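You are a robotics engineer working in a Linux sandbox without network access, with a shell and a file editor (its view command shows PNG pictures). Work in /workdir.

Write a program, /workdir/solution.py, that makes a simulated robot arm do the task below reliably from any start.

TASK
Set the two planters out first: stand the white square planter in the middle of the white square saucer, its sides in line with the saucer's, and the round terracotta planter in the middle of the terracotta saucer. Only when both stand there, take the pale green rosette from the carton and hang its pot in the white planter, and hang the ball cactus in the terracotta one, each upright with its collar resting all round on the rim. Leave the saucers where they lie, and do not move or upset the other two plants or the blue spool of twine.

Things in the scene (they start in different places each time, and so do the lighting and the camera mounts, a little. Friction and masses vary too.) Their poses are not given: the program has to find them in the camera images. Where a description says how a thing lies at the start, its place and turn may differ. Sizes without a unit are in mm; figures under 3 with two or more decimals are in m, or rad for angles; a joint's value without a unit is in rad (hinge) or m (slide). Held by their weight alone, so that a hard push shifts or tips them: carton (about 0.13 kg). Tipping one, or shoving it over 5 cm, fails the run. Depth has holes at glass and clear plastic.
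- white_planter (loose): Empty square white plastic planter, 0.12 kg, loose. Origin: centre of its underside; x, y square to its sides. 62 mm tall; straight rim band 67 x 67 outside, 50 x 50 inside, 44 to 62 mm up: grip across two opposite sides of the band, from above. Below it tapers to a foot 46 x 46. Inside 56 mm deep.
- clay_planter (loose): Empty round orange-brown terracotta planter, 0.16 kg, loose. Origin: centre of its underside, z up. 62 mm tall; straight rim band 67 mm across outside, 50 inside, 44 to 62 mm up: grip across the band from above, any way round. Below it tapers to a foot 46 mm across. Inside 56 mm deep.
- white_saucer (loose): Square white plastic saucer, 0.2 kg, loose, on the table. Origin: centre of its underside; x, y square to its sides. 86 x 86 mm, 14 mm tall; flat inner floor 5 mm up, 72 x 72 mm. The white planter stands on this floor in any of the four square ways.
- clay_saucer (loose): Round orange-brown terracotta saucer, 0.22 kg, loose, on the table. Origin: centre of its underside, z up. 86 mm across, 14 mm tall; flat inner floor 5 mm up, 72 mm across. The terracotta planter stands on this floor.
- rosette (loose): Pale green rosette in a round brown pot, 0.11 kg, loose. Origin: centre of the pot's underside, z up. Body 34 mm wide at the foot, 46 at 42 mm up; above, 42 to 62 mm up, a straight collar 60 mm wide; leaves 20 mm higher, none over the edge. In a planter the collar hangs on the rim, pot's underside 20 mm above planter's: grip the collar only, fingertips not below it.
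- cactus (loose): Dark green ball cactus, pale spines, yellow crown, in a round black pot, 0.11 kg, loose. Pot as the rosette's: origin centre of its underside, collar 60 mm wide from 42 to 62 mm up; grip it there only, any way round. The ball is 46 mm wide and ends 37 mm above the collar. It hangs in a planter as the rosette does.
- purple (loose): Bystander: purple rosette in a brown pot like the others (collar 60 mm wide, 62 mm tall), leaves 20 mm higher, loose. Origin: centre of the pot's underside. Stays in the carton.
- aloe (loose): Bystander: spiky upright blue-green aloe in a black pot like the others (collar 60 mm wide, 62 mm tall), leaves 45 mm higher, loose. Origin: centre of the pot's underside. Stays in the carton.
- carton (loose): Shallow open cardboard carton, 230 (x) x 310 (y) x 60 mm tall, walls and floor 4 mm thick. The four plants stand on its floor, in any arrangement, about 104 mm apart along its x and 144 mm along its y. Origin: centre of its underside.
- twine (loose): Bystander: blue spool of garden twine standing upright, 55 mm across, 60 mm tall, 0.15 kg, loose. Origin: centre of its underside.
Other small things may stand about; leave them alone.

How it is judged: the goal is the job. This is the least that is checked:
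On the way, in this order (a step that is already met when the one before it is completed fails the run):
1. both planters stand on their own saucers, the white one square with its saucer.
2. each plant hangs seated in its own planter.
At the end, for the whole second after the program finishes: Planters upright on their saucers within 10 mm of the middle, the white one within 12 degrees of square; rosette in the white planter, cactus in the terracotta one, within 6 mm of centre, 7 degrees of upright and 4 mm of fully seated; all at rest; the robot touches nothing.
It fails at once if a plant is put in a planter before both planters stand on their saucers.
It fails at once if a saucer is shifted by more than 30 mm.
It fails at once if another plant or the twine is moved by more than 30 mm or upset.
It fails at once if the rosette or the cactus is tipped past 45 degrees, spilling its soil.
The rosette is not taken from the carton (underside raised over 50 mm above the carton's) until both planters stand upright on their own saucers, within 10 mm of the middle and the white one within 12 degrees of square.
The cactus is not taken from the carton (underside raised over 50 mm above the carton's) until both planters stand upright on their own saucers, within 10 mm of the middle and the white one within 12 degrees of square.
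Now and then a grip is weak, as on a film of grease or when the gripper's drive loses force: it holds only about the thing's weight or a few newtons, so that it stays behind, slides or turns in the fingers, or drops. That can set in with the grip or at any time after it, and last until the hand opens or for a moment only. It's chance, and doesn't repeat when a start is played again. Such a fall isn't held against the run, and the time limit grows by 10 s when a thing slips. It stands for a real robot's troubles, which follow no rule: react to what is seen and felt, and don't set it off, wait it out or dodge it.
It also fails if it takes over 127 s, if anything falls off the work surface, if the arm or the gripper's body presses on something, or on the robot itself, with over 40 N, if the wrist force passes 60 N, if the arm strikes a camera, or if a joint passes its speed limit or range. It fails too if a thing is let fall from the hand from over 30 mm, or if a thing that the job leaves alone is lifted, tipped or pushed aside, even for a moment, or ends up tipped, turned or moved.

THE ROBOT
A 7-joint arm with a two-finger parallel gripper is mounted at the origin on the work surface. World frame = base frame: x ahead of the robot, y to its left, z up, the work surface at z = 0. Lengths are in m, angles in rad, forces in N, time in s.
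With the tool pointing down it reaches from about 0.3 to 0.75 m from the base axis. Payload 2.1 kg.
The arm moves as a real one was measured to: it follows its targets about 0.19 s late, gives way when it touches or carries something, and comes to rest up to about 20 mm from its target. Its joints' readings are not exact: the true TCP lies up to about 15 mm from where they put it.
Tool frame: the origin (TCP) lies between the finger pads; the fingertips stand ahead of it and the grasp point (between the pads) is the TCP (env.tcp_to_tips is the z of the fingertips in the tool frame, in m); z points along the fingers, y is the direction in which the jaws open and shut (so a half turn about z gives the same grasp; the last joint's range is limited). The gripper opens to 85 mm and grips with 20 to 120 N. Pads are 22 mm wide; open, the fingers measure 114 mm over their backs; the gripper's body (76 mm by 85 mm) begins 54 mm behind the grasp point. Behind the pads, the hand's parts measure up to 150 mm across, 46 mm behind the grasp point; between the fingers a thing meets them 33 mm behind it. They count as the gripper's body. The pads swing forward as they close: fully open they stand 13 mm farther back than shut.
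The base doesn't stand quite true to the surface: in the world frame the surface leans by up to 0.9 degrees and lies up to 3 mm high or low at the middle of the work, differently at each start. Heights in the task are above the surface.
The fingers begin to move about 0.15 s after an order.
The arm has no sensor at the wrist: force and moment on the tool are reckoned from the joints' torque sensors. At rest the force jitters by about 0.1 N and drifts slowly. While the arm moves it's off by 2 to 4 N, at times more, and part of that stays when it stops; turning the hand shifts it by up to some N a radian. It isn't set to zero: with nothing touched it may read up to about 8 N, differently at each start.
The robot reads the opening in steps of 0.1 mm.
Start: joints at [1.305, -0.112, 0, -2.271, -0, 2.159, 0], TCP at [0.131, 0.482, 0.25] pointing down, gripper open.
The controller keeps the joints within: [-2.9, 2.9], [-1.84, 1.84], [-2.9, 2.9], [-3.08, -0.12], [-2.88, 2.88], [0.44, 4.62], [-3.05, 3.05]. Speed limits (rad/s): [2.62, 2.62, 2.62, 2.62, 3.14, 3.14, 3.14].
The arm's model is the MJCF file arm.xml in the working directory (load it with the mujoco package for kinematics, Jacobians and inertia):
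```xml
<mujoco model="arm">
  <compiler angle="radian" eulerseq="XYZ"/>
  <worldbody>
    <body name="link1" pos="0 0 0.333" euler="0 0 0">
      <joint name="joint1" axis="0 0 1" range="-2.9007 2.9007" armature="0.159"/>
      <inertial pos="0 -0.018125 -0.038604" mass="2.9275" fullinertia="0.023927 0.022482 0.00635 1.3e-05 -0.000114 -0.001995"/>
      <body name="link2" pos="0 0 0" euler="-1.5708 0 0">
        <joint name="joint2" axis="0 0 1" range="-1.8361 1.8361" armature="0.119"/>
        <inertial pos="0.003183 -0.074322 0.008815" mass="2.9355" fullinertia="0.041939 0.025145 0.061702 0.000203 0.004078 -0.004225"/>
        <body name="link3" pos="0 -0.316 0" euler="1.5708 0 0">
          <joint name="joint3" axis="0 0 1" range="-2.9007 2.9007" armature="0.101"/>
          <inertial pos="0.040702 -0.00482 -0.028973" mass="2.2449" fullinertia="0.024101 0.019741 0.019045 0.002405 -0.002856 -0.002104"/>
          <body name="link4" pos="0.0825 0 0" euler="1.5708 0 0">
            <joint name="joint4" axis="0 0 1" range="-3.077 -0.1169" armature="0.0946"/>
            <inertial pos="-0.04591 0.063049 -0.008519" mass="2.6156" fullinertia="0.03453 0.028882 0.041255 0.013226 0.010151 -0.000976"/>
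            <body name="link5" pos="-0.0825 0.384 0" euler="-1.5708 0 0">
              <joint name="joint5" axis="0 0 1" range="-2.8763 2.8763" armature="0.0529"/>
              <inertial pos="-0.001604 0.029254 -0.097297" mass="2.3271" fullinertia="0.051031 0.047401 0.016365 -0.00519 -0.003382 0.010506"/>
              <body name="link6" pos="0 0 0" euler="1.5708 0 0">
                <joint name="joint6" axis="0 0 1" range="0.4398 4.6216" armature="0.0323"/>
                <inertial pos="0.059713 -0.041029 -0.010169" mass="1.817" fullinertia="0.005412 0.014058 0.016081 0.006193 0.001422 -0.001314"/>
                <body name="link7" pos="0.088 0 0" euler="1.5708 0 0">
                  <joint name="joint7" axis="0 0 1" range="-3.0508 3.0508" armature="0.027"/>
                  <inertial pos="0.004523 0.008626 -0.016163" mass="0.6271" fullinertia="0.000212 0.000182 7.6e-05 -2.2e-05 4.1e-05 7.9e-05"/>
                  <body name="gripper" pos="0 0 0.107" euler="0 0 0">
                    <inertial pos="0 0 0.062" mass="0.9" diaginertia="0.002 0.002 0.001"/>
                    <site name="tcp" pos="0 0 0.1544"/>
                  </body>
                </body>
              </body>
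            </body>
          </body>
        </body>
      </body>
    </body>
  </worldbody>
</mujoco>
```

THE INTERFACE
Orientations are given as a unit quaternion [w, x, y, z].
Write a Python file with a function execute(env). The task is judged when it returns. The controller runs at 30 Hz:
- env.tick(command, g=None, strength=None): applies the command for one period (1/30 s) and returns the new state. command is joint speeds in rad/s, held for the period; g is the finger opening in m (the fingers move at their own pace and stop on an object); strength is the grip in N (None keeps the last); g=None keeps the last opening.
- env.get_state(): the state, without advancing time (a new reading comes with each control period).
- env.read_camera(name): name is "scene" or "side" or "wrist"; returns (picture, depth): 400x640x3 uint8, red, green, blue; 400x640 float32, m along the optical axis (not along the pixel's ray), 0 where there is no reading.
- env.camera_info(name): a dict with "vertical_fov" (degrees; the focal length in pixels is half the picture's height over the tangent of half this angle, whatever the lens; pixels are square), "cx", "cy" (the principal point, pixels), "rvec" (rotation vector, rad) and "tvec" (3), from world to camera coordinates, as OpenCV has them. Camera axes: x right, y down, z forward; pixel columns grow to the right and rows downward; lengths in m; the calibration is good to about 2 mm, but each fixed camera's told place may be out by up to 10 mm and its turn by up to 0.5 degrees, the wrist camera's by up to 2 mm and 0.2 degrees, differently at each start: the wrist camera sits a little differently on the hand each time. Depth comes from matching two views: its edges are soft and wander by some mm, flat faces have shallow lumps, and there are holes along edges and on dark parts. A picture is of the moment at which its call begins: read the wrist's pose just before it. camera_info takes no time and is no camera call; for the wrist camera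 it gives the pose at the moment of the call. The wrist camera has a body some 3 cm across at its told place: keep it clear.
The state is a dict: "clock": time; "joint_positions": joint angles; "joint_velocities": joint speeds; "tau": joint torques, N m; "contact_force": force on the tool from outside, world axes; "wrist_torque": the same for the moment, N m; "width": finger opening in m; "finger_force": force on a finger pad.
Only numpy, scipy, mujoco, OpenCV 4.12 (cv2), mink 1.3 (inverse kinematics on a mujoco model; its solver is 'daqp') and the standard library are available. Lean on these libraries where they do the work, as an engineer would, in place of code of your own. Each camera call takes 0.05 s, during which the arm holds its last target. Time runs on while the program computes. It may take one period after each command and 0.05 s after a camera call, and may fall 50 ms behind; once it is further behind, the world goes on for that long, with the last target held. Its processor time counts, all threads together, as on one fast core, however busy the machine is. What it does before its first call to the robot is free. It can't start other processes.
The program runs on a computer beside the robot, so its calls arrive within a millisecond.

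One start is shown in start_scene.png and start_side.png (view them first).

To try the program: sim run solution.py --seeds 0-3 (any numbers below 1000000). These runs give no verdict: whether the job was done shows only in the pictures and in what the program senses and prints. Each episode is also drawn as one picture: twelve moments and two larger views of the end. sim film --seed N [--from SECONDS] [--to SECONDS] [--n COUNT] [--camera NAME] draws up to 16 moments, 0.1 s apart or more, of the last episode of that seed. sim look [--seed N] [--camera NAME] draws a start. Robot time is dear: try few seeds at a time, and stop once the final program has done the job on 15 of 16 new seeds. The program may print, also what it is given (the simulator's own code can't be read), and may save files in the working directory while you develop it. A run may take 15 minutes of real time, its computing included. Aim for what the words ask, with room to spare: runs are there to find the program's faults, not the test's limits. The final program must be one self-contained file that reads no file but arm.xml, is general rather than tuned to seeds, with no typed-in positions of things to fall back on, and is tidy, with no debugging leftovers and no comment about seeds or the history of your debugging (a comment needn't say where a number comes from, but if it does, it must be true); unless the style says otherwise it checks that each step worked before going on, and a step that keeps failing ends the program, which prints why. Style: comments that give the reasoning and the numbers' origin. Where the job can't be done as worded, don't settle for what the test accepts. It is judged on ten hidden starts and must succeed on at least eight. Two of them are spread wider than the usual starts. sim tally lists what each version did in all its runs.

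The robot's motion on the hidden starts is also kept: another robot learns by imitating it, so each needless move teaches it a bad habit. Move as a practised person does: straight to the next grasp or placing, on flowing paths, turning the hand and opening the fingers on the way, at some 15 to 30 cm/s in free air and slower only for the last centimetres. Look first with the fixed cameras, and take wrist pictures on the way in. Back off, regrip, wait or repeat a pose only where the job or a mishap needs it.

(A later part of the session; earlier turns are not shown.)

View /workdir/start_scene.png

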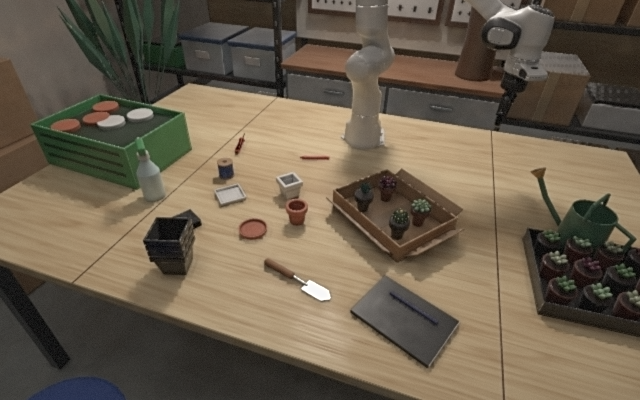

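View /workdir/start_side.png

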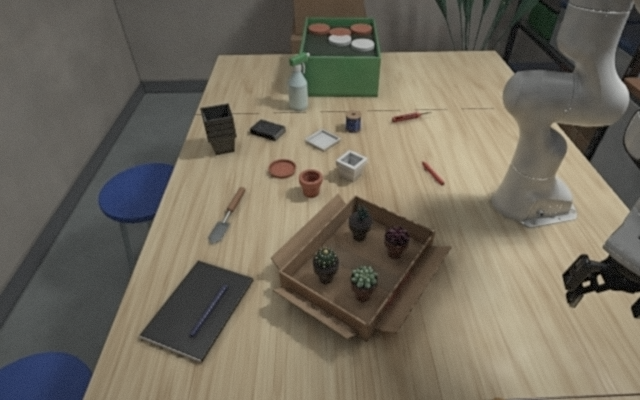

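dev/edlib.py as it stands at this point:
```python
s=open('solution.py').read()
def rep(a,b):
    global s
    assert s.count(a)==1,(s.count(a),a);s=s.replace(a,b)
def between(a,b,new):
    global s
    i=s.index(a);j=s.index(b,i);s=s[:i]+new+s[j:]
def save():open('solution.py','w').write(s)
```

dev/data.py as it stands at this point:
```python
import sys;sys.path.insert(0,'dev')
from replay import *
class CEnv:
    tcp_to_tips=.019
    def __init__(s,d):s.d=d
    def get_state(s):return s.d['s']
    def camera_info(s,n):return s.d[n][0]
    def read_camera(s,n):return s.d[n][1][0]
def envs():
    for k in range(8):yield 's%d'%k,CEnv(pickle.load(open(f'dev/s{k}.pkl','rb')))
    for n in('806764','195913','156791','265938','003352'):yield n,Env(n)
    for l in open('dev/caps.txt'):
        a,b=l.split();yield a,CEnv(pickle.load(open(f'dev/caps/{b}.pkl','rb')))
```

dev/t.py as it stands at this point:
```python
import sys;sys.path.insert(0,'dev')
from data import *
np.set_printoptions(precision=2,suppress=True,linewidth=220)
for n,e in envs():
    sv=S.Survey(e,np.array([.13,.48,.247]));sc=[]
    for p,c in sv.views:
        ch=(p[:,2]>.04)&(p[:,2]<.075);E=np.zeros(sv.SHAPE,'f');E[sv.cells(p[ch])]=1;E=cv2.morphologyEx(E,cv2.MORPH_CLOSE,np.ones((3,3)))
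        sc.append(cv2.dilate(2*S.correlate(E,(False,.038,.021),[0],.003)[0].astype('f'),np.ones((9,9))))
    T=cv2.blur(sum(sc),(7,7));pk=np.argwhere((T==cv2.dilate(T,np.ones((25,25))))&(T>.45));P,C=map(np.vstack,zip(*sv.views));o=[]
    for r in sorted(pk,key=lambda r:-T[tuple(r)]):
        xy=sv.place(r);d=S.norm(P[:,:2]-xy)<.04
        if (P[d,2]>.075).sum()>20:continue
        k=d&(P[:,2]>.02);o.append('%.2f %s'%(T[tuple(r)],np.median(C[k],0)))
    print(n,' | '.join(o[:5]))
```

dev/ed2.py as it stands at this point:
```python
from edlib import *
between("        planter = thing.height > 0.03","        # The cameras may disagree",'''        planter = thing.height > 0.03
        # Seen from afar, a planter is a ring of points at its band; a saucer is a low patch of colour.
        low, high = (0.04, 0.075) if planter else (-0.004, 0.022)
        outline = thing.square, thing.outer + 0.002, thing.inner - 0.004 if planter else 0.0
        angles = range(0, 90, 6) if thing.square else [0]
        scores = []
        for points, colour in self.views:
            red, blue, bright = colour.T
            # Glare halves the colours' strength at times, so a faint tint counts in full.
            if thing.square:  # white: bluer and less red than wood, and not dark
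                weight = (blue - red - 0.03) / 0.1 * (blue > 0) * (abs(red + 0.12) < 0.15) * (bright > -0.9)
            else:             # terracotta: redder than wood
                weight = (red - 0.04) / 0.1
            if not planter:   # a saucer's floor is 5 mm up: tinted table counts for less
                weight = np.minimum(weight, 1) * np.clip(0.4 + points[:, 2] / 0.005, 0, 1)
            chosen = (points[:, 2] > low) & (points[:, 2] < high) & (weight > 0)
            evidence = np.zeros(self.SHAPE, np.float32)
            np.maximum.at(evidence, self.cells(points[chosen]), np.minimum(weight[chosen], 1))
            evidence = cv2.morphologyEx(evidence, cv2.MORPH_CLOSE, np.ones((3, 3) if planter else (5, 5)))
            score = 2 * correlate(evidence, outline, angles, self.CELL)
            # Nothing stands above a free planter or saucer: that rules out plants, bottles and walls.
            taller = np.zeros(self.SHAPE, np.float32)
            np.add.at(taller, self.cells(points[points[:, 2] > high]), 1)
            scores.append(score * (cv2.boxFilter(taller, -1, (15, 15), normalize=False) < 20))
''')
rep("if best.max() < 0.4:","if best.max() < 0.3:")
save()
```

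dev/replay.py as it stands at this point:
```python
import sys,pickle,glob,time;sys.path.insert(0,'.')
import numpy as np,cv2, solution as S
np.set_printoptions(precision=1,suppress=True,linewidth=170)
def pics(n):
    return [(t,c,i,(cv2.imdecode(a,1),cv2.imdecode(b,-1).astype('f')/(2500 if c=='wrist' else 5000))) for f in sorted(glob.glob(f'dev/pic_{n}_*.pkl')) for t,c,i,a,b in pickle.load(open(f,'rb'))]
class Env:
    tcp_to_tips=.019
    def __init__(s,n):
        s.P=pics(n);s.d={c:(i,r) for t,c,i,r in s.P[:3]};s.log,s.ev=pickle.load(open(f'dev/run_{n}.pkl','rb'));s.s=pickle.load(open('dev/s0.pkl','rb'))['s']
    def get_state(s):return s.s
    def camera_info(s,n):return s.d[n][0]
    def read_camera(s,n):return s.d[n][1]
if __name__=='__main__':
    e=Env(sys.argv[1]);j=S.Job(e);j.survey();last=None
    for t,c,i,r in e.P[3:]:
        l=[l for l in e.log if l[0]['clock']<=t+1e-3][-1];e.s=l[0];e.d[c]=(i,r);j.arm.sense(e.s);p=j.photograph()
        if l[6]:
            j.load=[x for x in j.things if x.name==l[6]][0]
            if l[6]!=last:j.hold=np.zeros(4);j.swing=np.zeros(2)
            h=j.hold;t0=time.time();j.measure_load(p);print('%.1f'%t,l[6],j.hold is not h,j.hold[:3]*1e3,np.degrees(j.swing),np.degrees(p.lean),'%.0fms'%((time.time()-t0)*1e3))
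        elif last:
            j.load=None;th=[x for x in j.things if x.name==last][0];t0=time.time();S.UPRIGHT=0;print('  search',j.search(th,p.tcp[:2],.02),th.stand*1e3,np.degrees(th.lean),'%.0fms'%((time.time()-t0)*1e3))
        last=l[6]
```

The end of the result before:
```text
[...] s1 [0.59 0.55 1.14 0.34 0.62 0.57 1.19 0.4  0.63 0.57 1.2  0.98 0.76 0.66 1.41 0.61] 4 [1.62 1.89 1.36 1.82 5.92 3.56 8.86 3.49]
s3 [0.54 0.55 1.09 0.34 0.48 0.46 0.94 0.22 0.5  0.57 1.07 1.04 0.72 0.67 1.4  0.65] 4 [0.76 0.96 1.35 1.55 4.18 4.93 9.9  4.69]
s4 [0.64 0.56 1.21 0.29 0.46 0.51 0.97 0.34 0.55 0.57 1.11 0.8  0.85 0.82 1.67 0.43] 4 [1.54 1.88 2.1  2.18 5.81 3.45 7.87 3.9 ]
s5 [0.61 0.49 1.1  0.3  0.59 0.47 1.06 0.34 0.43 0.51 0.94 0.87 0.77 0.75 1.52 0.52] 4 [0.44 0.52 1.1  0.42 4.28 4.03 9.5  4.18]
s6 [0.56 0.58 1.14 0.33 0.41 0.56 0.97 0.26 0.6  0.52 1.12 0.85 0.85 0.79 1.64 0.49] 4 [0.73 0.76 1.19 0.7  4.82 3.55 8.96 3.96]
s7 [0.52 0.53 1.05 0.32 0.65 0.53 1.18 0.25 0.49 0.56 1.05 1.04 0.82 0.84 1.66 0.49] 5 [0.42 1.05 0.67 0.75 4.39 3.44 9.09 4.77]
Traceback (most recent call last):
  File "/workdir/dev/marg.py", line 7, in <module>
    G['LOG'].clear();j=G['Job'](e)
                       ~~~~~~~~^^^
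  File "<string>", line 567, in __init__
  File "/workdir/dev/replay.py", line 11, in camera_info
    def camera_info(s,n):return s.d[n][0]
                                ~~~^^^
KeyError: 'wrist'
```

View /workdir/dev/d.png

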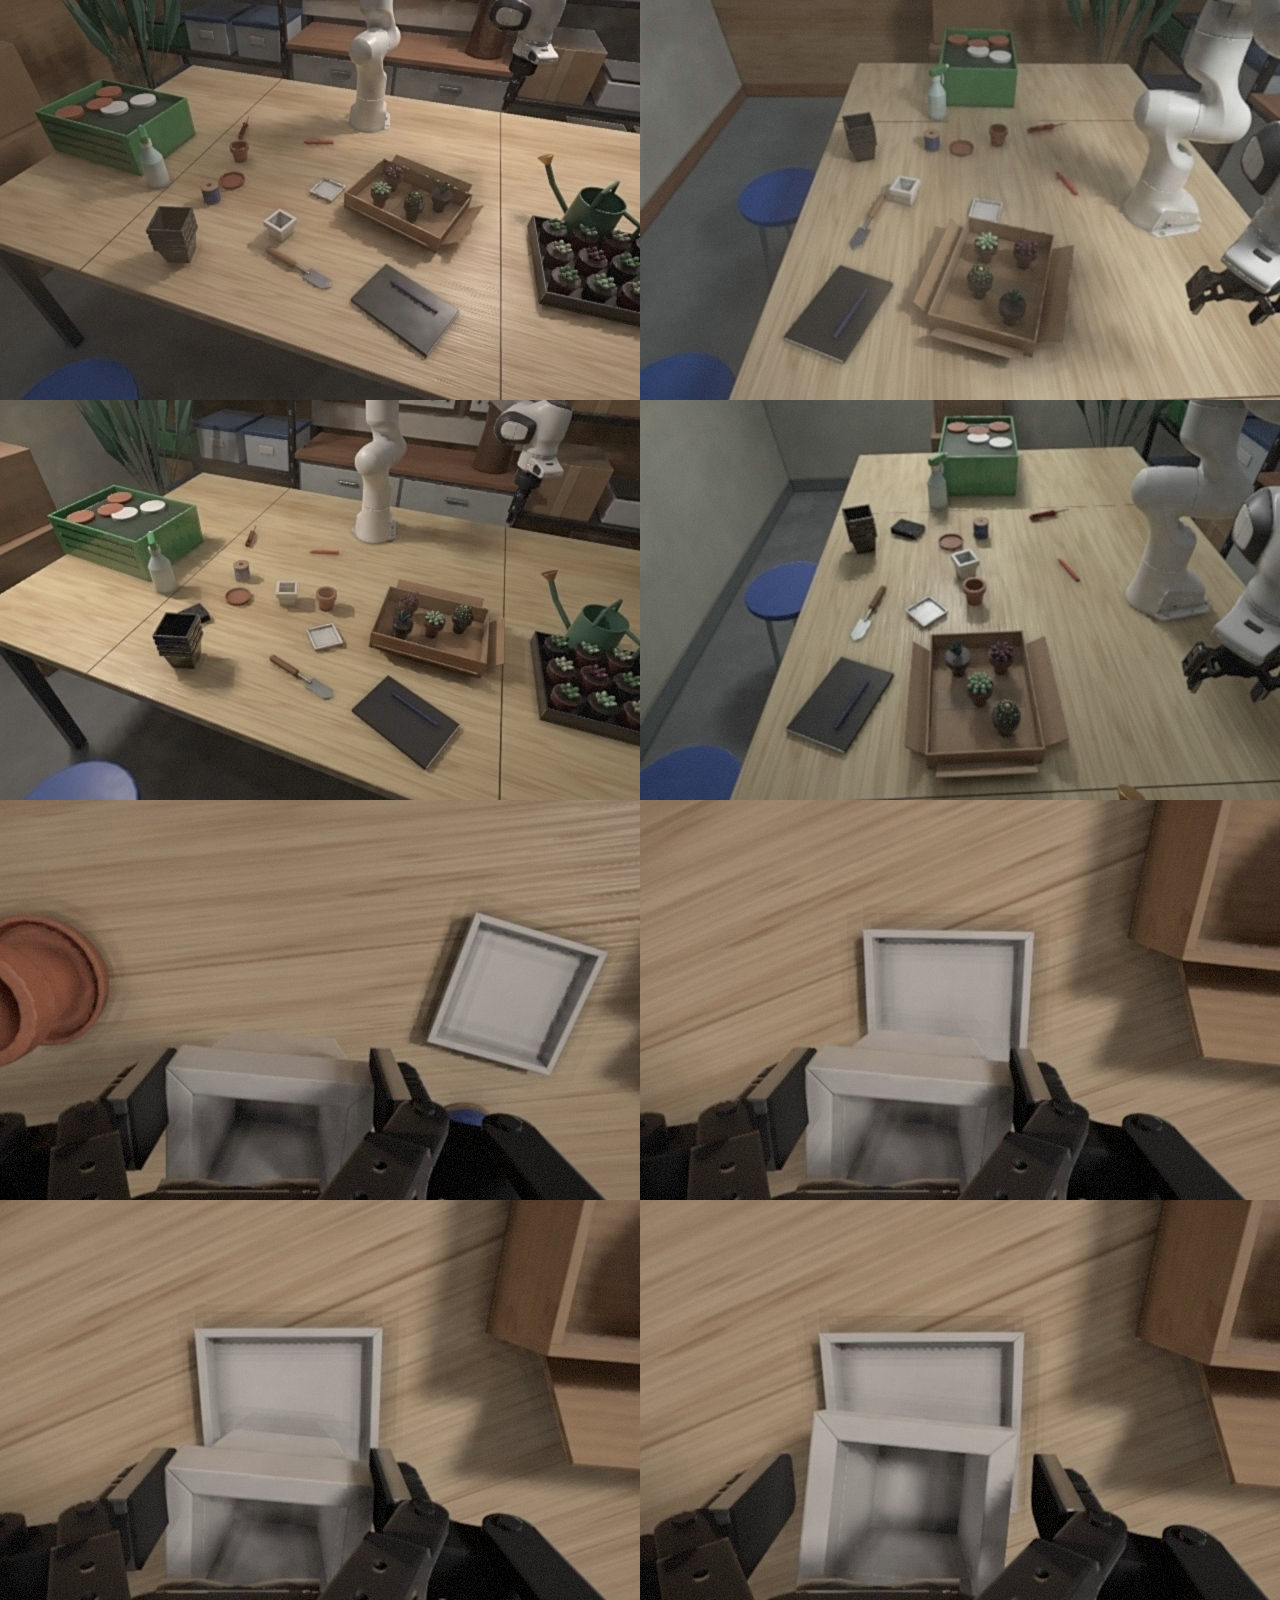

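```bash
cd /workdir; sed -i "s/s.d={c:(i,r) for t,c,i,r in s.P\[:3\]};/w=pickle.load(open('dev\/s0.pkl','rb'))['wrist'];s.d={'wrist':(w[0],w[1][0]),**{c:(i,r) for t,c,i,r in s.P[:3]}};/" dev/replay.py
cat > dev/ed2.py <<'E'
from edlib import *
rep("(-0.004, 0.022)","(-0.004, 0.015)")
rep("(bright > -0.9)","np.clip(bright / 0.3 + 3, 0, 1)")
rep("weight = (blue - red - 0.03) / 0.1 * (blue > 0) * (abs(red + 0.12) < 0.15) * np","weight = np.minimum((blue - red - 0.03) / 0.1, 1) * (blue > 0) * (abs(red + 0.12) < 0.15)\n                weight *= np")
rep("points[points[:, 2] > high]","points[points[:, 2] > thing.height + 0.013]")
rep("""            if not planter:   # a saucer's floor is 5 mm up: tinted table counts for less
                weight = np.minimum(weight, 1) * np.clip(0.4 + points[:, 2] / 0.005, 0, 1)
""","")
save()
E
PYTHONPATH=dev python dev/ed2.py;OMP_NUM_THREADS=1 python dev/marg.py
```

View /workdir/dev/d.png

```text
s0 [0.5  0.52 1.02 0.27 0.56 0.55 1.1  0.31 0.54 0.39 0.92 0.82 0.77 0.73 1.5  0.62] 5 [0.29 0.31 0.36 0.29 4.47 3.91 9.22 4.26]
s1 [0.59 0.54 1.13 0.34 0.62 0.57 1.19 0.4  0.58 0.53 1.12 0.91 0.74 0.65 1.39 0.69] 4 [1.62 1.89 1.36 1.82 5.92 3.56 8.86 3.49]
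s2 [0.6  0.56 1.16 0.3  0.59 0.59 1.17 0.32 0.6  0.56 1.16 0.86 0.68 0.69 1.37 0.57] 4 [0.49 0.28 1.62 0.65 4.19 4.56 9.   4.04]
s3 [0.54 0.55 1.09 0.34 0.48 0.46 0.94 0.22 0.42 0.48 0.9  0.8  0.7  0.67 1.37 0.7 ] 4 [0.76 0.96 1.35 1.58 4.18 4.96 9.92 4.69]
s4 [0.64 0.56 1.21 0.29 0.46 0.51 0.97 0.34 0.46 0.5  0.96 0.87 0.85 0.82 1.67 0.45] 4 [1.54 1.88 2.1  2.18 5.81 3.45 7.87 3.9 ]
s5 [0.61 0.49 1.1  0.3  0.59 0.47 1.06 0.34 0.44 0.43 0.87 0.83 0.76 0.74 1.5  0.54] 4 [0.44 0.52 1.1  0.42 4.28 4.03 9.5  4.18]
s6 [0.56 0.58 1.14 0.33 0.41 0.56 0.97 0.26 0.55 0.46 1.02 0.94 0.84 0.79 1.64 0.45] 4 [0.73 0.76 1.19 0.7  4.82 3.55 8.96 3.96]
s7 [0.52 0.53 1.05 0.32 0.65 0.53 1.18 0.25 0.47 0.48 0.95 0.73 0.81 0.83 1.64 0.52] 5 [0.42 1.05 0.67 0.75 4.39 3.44 9.09 4.77]
806764 [0.59 0.57 1.16 0.33 0.41 0.4  0.8  0.23 0.54 0.56 1.1  0.88 0.78 0.75 1.53 0.75] 5 [0.84 1.23 3.61 2.46 5.   2.98 8.84 4.55]
195913 [0.49 0.51 0.99 0.29 0.51 0.47 0.98 0.29 0.47 0.48 0.95 0.9  0.81 0.66 1.47 0.62] 4 [1.46 1.25 1.32 1.61 5.55 3.47 8.47 4.1 ]
156791 [0.5  0.61 1.12 0.32 0.44 0.51 0.96 0.32 0.59 0.62 1.2  0.93 0.68 0.78 1.46 0.42] 4 [0.74 1.23 3.78 2.87 5.15 2.57 8.74 4.78]
265938 [0.64 0.55 1.19 0.3  0.58 0.59 1.16 0.31 0.55 0.55 1.1  0.87 0.75 0.73 1.48 0.64] 4 [0.75 0.89 0.37 1.95 4.81 3.43 8.33 4.4 ]
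003352 [0.58 0.47 1.05 0.29 0.52 0.48 1.   0.34 0.48 0.41 0.89 0.79 0.86 0.74 1.6  0.56] 5 [2.37 2.09 2.04 2.64 3.07 2.99 8.19 4.57]
100: [0.52 0.52 1.04 0.28 0.53 0.46 0.99 0.31 0.66 0.62 1.28 0.88 0.67 0.59 1.26 0.48] 5 [0.26 0.79 0.98 0.97 5.03 4.25 9.14 4.16]
101: [0.63 0.58 1.21 0.3  0.52 0.45 0.97 0.32 0.53 0.56 1.08 0.91 0.84 0.75 1.59 0.59] 4 [0.96 1.21 0.74 0.68 5.36 3.73 8.84 4.44]
102: [0.56 0.52 1.07 0.27 0.55 0.51 1.06 0.26 0.58 0.58 1.16 0.95 0.84 0.81 1.65 0.44] 4 [1.63 1.26 2.31 2.07 5.44 3.32 9.08 4.28]
103: [0.57 0.49 1.06 0.27 0.59 0.56 1.15 0.32 0.63 0.59 1.22 0.87 0.56 0.62 1.18 0.46] 5 [1.4  0.51 0.5  1.74 4.84 2.97 8.58 4.08]
104: [0.48 0.67 1.14 0.32 0.56 0.55 1.11 0.32 0.59 0.57 1.15 0.87 0.81 0.76 1.57 0.48] 5 [1.16 1.51 1.51 1.44 5.65 3.66 8.33 4.12]
105: [0.64 0.55 1.19 0.29 0.61 0.59 1.2  0.27 0.44 0.45 0.88 0.74 0.77 0.8  1.57 0.63] 4 [0.6  0.17 1.89 0.54 4.51 4.26 9.16 3.98]
106: [0.57 0.6  1.17 0.3  0.52 0.46 0.98 0.25 0.48 0.55 1.03 0.86 0.63 0.75 1.38 0.58] 4 [0.48 0.73 0.92 1.46 4.4  2.84 9.31 4.63]
107: [0.58 0.63 1.21 0.35 0.56 0.47 1.03 0.39 0.49 0.59 1.08 0.94 0.83 0.72 1.54 0.49] 4 [2.21 1.89 1.94 1.67 5.94 3.38 8.01 3.96]
108: [0.53 0.56 1.09 0.25 0.59 0.66 1.25 0.25 0.52 0.48 0.99 0.78 0.79 0.73 1.52 0.54] 5 [0.59 0.74 1.6  0.82 4.57 4.39 9.62 4.24]
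109: [0.47 0.5  0.97 0.25 0.58 0.59 1.16 0.26 0.45 0.44 0.89 0.81 0.84 0.8  1.64 0.43] 6 [0.75 0.96 1.5  1.52 5.12 3.87 8.64 4.17]
110: [0.56 0.42 0.98 0.31 0.57 0.47 1.04 0.28 0.47 0.47 0.93 0.9  0.85 0.79 1.64 0.58] 5 [1.13 1.44 2.32 1.58 5.4  3.83 9.57 4.29]
111: [0.5  0.52 1.02 0.32 0.54 0.52 1.07 0.32 0.52 0.49 1.01 0.91 0.84 0.8  1.64 0.44] 4 [1.57 1.56 1.22 1.41 5.55 3.53 8.89 3.6 ]
112: [0.6  0.6  1.2  0.32 0.62 0.6  1.22 0.24 0.56 0.63 1.19 0.9  0.8  0.7  1.49 0.65] 4 [0.19 0.74 1.38 0.98 4.58 4.09 9.82 4.56]
113: [0.52 0.6  1.12 0.31 0.54 0.52 1.05 0.35 0.62 0.58 1.2  0.9  0.74 0.71 1.46 0.57] 4 [2.39 2.3  1.55 2.49 6.36 3.07 9.22 4.8 ]
114: [0.5  0.45 0.95 0.3  0.62 0.56 1.19 0.22 0.56 0.49 1.05 0.89 0.67 0.68 1.35 0.74] 6 [1.08 1.46 1.3  1.29 4.01 4.36 9.63 4.94]
115: [0.53 0.55 1.08 0.33 0.61 0.58 1.19 0.28 0.52 0.53 1.05 0.94 0.74 0.76 1.5  0.68] 4 [0.68 1.11 0.98 1.79 4.37 2.96 8.94 4.97]
116: [0.6  0.52 1.12 0.29 0.5  0.55 1.04 0.31 0.55 0.44 1.   0.79 0.77 0.74 1.51 0.6 ] 5 [0.29 0.53 0.77 0.48 4.84 4.   9.03 4.39]
117: [0.6  0.54 1.14 0.3  0.58 0.61 1.19 0.23 0.52 0.57 1.09 0.9  0.68 0.73 1.42 0.49] 5 [0.86 0.91 2.04 1.92 4.88 3.18 8.38 3.72]
118: [0.53 0.53 1.06 0.34 0.58 0.51 1.1  0.29 0.5  0.49 0.99 0.9  0.84 0.81 1.66 0.55] 6 [0.21 0.4  0.34 0.48 2.91 3.98 8.83 4.32]
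119: [0.63 0.53 1.15 0.28 0.48 0.46 0.94 0.27 0.4  0.58 0.98 0.88 0.79 0.75 1.53 0.39] 5 [ 1.85  1.62  2.65  2.27  5.69  3.33 10.2   4.47]
120: [0.51 0.51 1.01 0.26 0.56 0.54 1.1  0.32 0.42 0.62 1.04 0.99 0.77 0.64 1.41 0.45] 4 [0.82 1.   0.73 1.24 5.27 3.82 8.79 4.05]
121: [0.51 0.57 1.08 0.28 0.49 0.51 1.   0.27 0.73 0.63 1.35 0.7  0.75 0.74 1.49 0.61] 6 [0.56 0.83 0.89 0.73 4.71 3.42 9.54 4.7 ]
122: [0.52 0.58 1.11 0.32 0.65 0.55 1.2  0.21 0.51 0.43 0.94 0.75 0.72 0.74 1.46 0.57] 4 [0.9  1.53 0.74 1.03 4.59 3.3  9.83 5.23]
123: [0.62 0.5  1.11 0.29 0.61 0.5  1.1  0.29 0.62 0.54 1.15 0.78 0.83 0.81 1.64 0.76] 4 [ 0.69  1.12  0.97  1.25  4.45  4.35 10.12  4.93]
124: [0.55 0.52 1.07 0.27 0.52 0.52 1.04 0.31 0.57 0.51 1.08 0.81 0.7  0.8  1.5  0.53] 6 [1.23 1.53 0.96 1.76 5.21 3.81 8.13 4.2 ]
125: [0.63 0.57 1.2  0.32 0.5  0.45 0.95 0.3  0.62 0.5  1.12 0.89 0.83 0.86 1.69 0.51] 5 [0.68 0.41 0.44 0.52 4.56 4.28 8.94 3.88]
126: [0.63 0.6  1.23 0.29 0.52 0.47 0.99 0.29 0.57 0.69 1.26 0.94 0.66 0.77 1.43 0.59] 5 [0.89 0.5  1.24 0.82 4.75 3.95 8.32 3.96]
127: [0.52 0.57 1.09 0.31 0.44 0.49 0.93 0.26 0.44 0.44 0.88 0.85 0.86 0.81 1.67 0.66] 5 [0.48 0.28 0.26 0.5  4.43 4.21 9.12 4.04]
128: [0.58 0.62 1.2  0.34 0.53 0.59 1.12 0.37 0.44 0.61 1.06 0.8  0.78 0.63 1.4  0.74] 6 [2.23 3.01 3.11 2.62 7.05 3.16 8.9  4.85]
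129: [0.46 0.54 1.   0.28 0.44 0.59 1.03 0.29 0.54 0.67 1.2  0.89 0.65 0.74 1.38 0.44] 6 [1.06 1.29 1.05 1.54 3.2  3.75 8.4  3.92]
130: [0.55 0.56 1.11 0.32 0.56 0.59 1.15 0.28 0.5  0.47 0.97 0.87 0.71 0.66 1.37 0.54] 5 [0.28 0.54 0.99 0.84 4.38 3.6  9.01 4.44]
131: [0.53 0.65 1.18 0.33 0.51 0.52 1.04 0.32 0.5  0.59 1.09 0.99 0.73 0.8  1.53 0.39] 4 [1.22 1.76 2.27 2.13 5.86 3.6  9.37 4.1 ]
132: [0.57 0.55 1.12 0.27 0.59 0.58 1.17 0.27 0.49 0.44 0.94 0.92 0.81 0.71 1.52 0.64] 4 [0.43 0.71 0.35 0.77 4.33 3.34 9.52 4.71]
133: [0.56 0.66 1.22 0.29 0.6  0.52 1.12 0.33 0.61 0.58 1.19 0.89 0.79 0.79 1.59 0.51] 5 [0.36 0.56 1.01 0.61 4.58 3.64 9.23 4.16]
134: [0.61 0.57 1.18 0.37 0.54 0.4  0.94 0.32 0.55 0.48 1.02 0.93 0.82 0.78 1.6  0.59] 5 [0.62 0.72 0.86 0.83 4.98 3.81 8.7  3.67]
135: [0.52 0.56 1.08 0.3  0.63 0.57 1.2  0.31 0.53 0.46 0.99 0.79 0.69 0.7  1.39 0.52] 6 [0.56 0.75 0.75 0.92 4.22 3.91 9.57 4.56]
136: [0.59 0.6  1.19 0.29 0.55 0.58 1.13 0.31 0.57 0.54 1.11 0.86 0.51 0.75 1.27 0.49] 4 [1.22 1.3  1.03 1.5  5.53 3.52 9.68 4.56]
137: [0.57 0.51 1.07 0.28 0.6  0.55 1.15 0.22 0.49 0.52 1.01 0.72 0.76 0.84 1.59 0.6 ] 5 [0.56 0.77 1.7  1.29 4.68 2.83 9.35 4.79]
138: [0.55 0.59 1.15 0.31 0.61 0.55 1.15 0.29 0.56 0.59 1.16 0.88 0.62 0.63 1.25 0.7 ] 6 [0.71 0.93 1.08 1.41 2.95 4.12 9.76 4.89]
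139: [0.5  0.46 0.96 0.28 0.59 0.55 1.14 0.3  0.49 0.52 1.01 0.94 0.69 0.64 1.33 0.66] 4 [0.34 0.66 1.55 0.82 4.28 4.62 9.21 4.56]
140: [0.53 0.53 1.07 0.31 0.53 0.56 1.09 0.22 0.48 0.5  0.98 0.77 0.75 0.81 1.57 0.6 ] 4 [0.33 0.55 0.54 0.98 4.48 3.22 9.08 4.46]
141: [0.55 0.51 1.05 0.28 0.53 0.59 1.12 0.36 0.46 0.45 0.91 0.89 0.82 0.76 1.58 0.67] 4 [0.75 0.38 0.52 0.93 4.63 4.35 8.48 4.04]
142: [0.6  0.57 1.17 0.34 0.48 0.42 0.89 0.26 0.51 0.52 1.02 0.93 0.62 0.74 1.35 0.65] 4 [0.73 1.   0.81 1.1  4.4  3.14 9.6  4.92]
143: [0.57 0.51 1.08 0.3  0.51 0.59 1.1  0.3  0.61 0.57 1.18 0.95 0.83 0.75 1.58 0.6 ] 4 [1.03 1.36 1.08 0.64 5.51 3.88 9.16 4.26]
144: [0.48 0.61 1.09 0.3  0.57 0.54 1.11 0.34 0.57 0.62 1.18 0.88 0.77 0.68 1.46 0.51] 5 [2.87 2.3  3.24 2.57 6.39 2.97 9.03 4.04]
145: [0.51 0.56 1.07 0.31 0.6  0.61 1.21 0.34 0.45 0.58 1.03 0.89 0.82 0.76 1.59 0.72] 4 [2.3  1.   1.06 1.65 4.95 2.96 8.47 4.15]
146: [0.62 0.54 1.17 0.32 0.62 0.49 1.11 0.28 0.56 0.61 1.16 0.83 0.69 0.68 1.36 0.55] 6 [0.56 1.02 0.94 1.09 4.3  3.34 9.72 4.89]
147: [0.61 0.46 1.06 0.28 0.54 0.59 1.14 0.29 0.59 0.68 1.27 0.96 0.81 0.85 1.66 0.58] 4 [1.6  1.59 1.66 2.05 5.63 3.5  8.29 4.03]
min own [0.95 0.8  0.87 1.18] max rival [0.37 0.4  0.99 0.76] min margin [0.66 0.58 0.02 0.55]
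```

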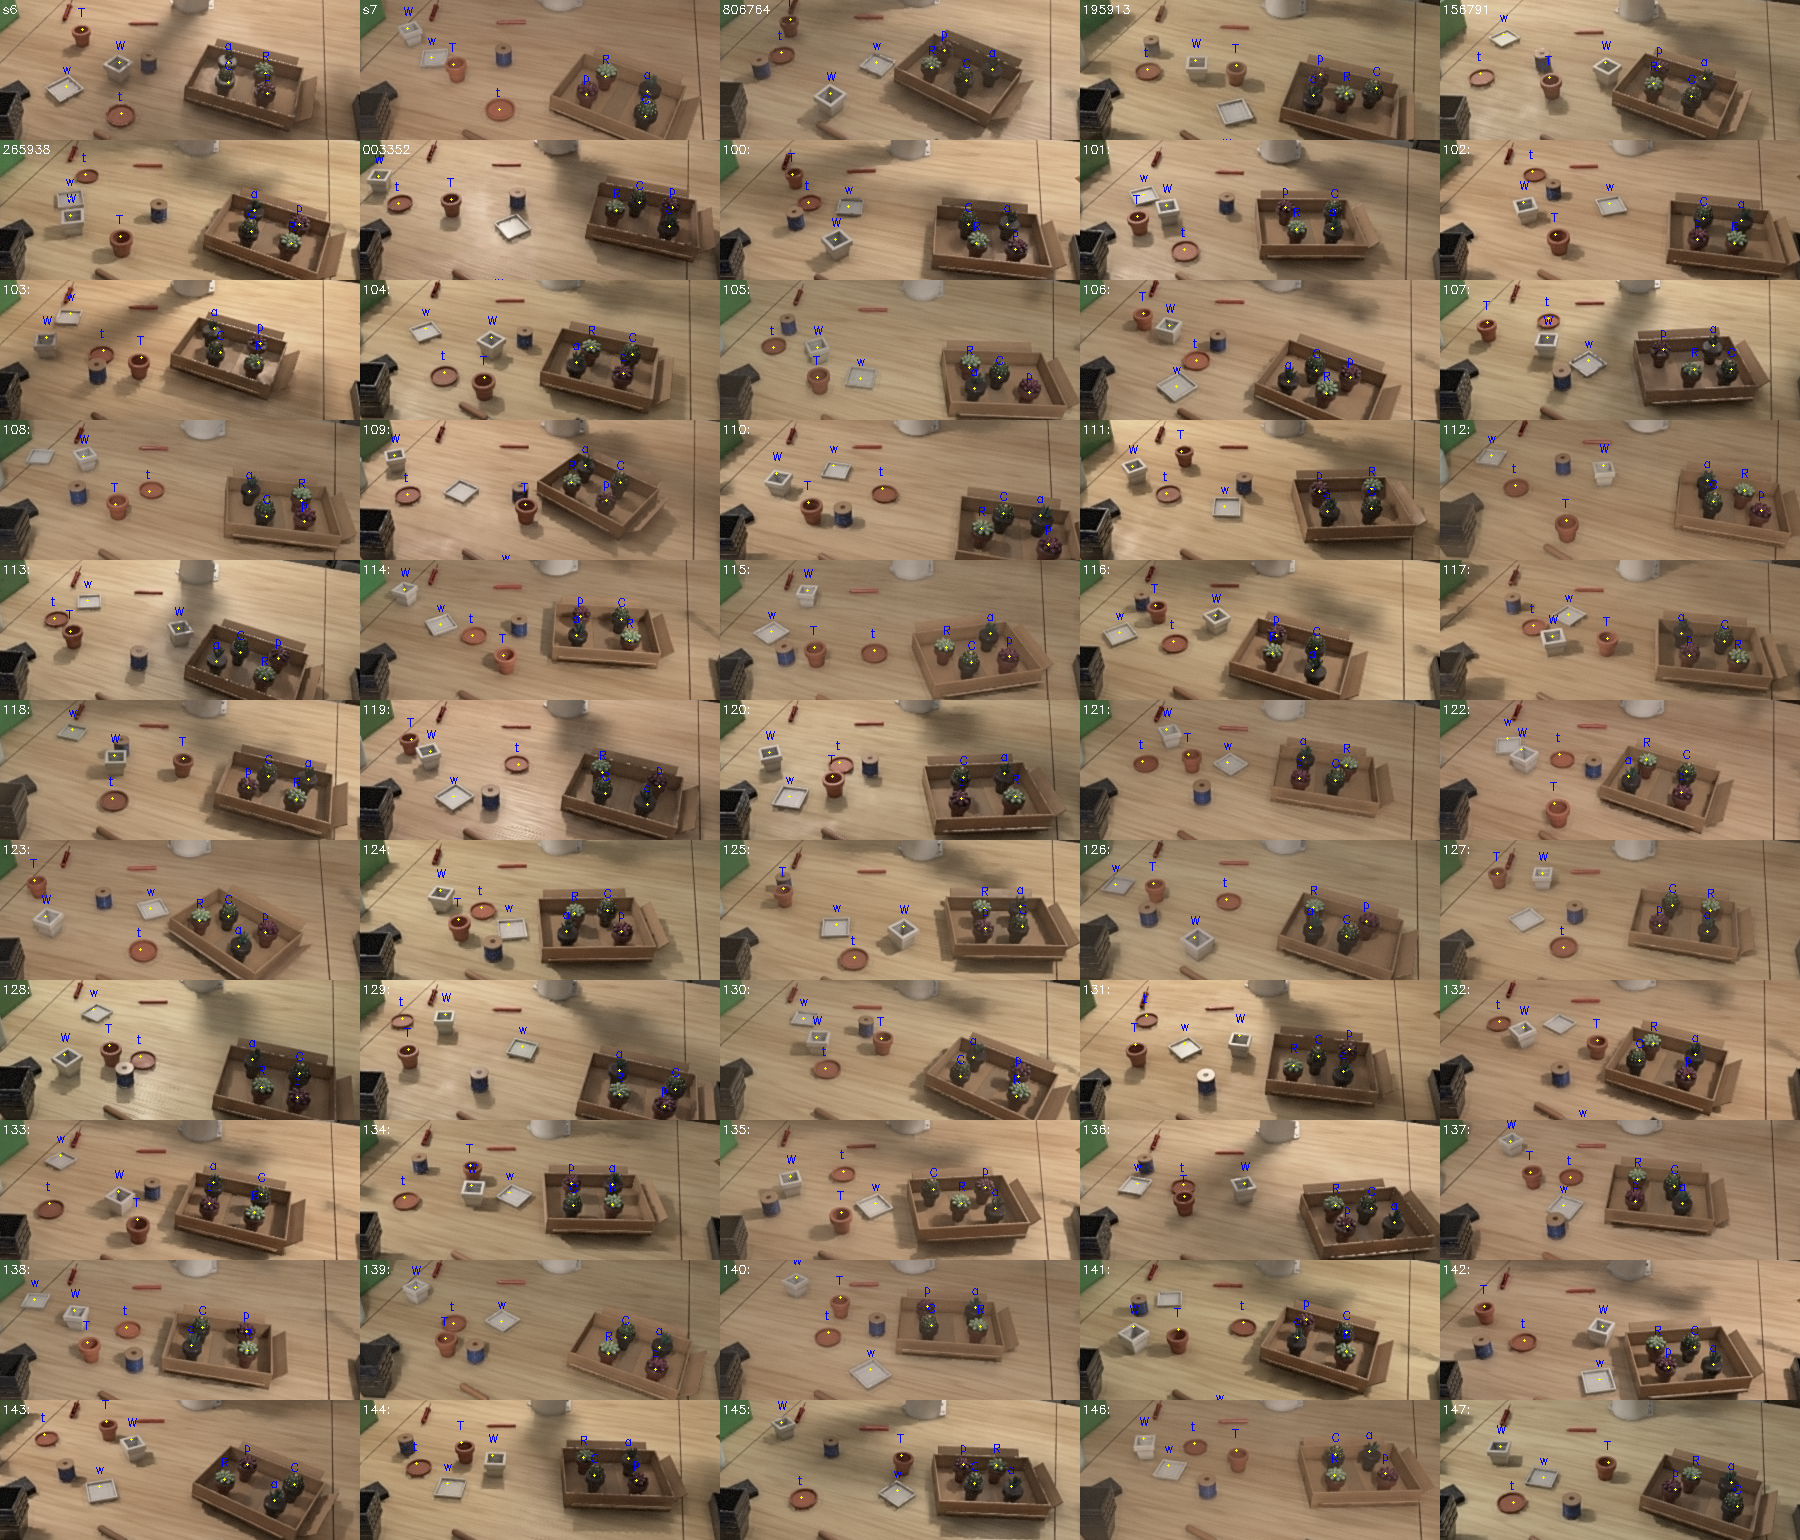

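```bash
cd /workdir; cat > dev/t.py <<'E'
import sys;sys.path.insert(0,'dev')
from data import *
from multiprocessing import Pool
np.set_printoptions(precision=2,suppress=True,linewidth=220)
ang=range(0,90,10)
V=[(t0,w,k) for t0,w in((.03,.1),(.08,.12),(.12,.12)) for k in(0,.7,1.4)]
def one(ne):
    n,e=ne;sv=S.Survey(e,np.array([.13,.48,.247]));out=[]
    for sq in(True,False):
        col={};rim=[];free=[];A=ang if sq else [0]
        for vi,(p,c) in enumerate(sv.views):
            r,b,l=c.T
            def ras(w,k):
                E=np.zeros(sv.SHAPE,'f');ch=w>0;np.maximum.at(E,sv.cells(p[ch]),np.minimum(w[ch],1));return cv2.morphologyEx(E,cv2.MORPH_CLOSE,np.ones((k,k)))
            low=(p[:,2]>-.004)&(p[:,2]<.017)
            for t0,w in set(v[:2] for v in V):
                W=np.minimum((b-r-t0)/w,1)*(b>0)*(abs(r+.12)<.15)*np.clip(l/.3+3,0,1) if sq else (r-t0)/w
                col[vi,t0]=2*S.correlate(ras(W*low,5),(sq,.045,0),A,.003)
            rim.append(2*S.correlate(ras(low*(p[:,2]-.005)/.005,3),(sq,.045,.034),A,.003))
            T=np.zeros(sv.SHAPE,'f');np.add.at(T,sv.cells(p[p[:,2]>.027]),1);free.append(cv2.boxFilter(T,-1,(15,15),normalize=False)<20)
        for t0,w,k in V:
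            T=sum(cv2.dilate(((col[v,t0]*(1+2*k*rim[v].clip(0)))*free[v]).max(0).astype('f'),np.ones((11,11))) for v in(0,1));i,j=np.unravel_index(T.argmax(),T.shape);b=T.max();T[max(i-22,0):i+23,j-22:j+23]=0;out.append((b,T.max()/b,sv.place((i,j))[0]))
    return out
R=np.array(Pool(4).map(one,list(envs())))
for k,v in enumerate(V+V):print(v,'min own %.2f worst ratio'%R[:,k,0].min(),np.sort(R[:,k,1])[-3:],'max x %.2f'%R[:,k,2].max())
E
OMP_NUM_THREADS=1 python dev/t.py
```

```text
(0.03, 0.1, 0) min own 0.85 worst ratio [0.98 0.98 0.98] max x 0.81
(0.03, 0.1, 0.7) min own 0.97 worst ratio [0.79 0.98 1.  ] max x 0.68
(0.03, 0.1, 1.4) min own 1.31 worst ratio [0.72 0.76 0.88] max x 0.68
(0.08, 0.12, 0) min own 1.13 worst ratio [0.72 0.76 0.8 ] max x 0.68
(0.08, 0.12, 0.7) min own 1.67 worst ratio [0.59 0.6  0.68] max x 0.68
(0.08, 0.12, 1.4) min own 2.21 worst ratio [0.53 0.54 0.63] max x 0.68
(0.12, 0.12, 0) min own 1.11 worst ratio [0.67 0.71 0.75] max x 0.68
(0.12, 0.12, 0.7) min own 1.67 worst ratio [0.55 0.57 0.58] max x 0.68
(0.12, 0.12, 1.4) min own 2.25 worst ratio [0.5  0.51 0.51] max x 0.68
(0.03, 0.1, 0) min own 1.05 worst ratio [0.62 0.64 0.65] max x 0.68
(0.03, 0.1, 0.7) min own 1.45 worst ratio [0.42 0.43 0.5 ] max x 0.68
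(0.03, 0.1, 1.4) min own 1.93 worst ratio [0.32 0.34 0.42] max x 0.68
(0.08, 0.12, 0) min own 1.16 worst ratio [0.38 0.4  0.4 ] max x 0.68
(0.08, 0.12, 0.7) min own 1.60 worst ratio [0.24 0.28 0.28] max x 0.68
(0.08, 0.12, 1.4) min own 2.04 worst ratio [0.2  0.22 0.22] max x 0.68
(0.12, 0.12, 0) min own 0.75 worst ratio [0.35 0.39 0.44] max x 0.68
(0.12, 0.12, 0.7) min own 1.03 worst ratio [0.23 0.27 0.31] max x 0.68
(0.12, 0.12, 1.4) min own 1.32 worst ratio [0.19 0.2  0.24] max x 0.68
```

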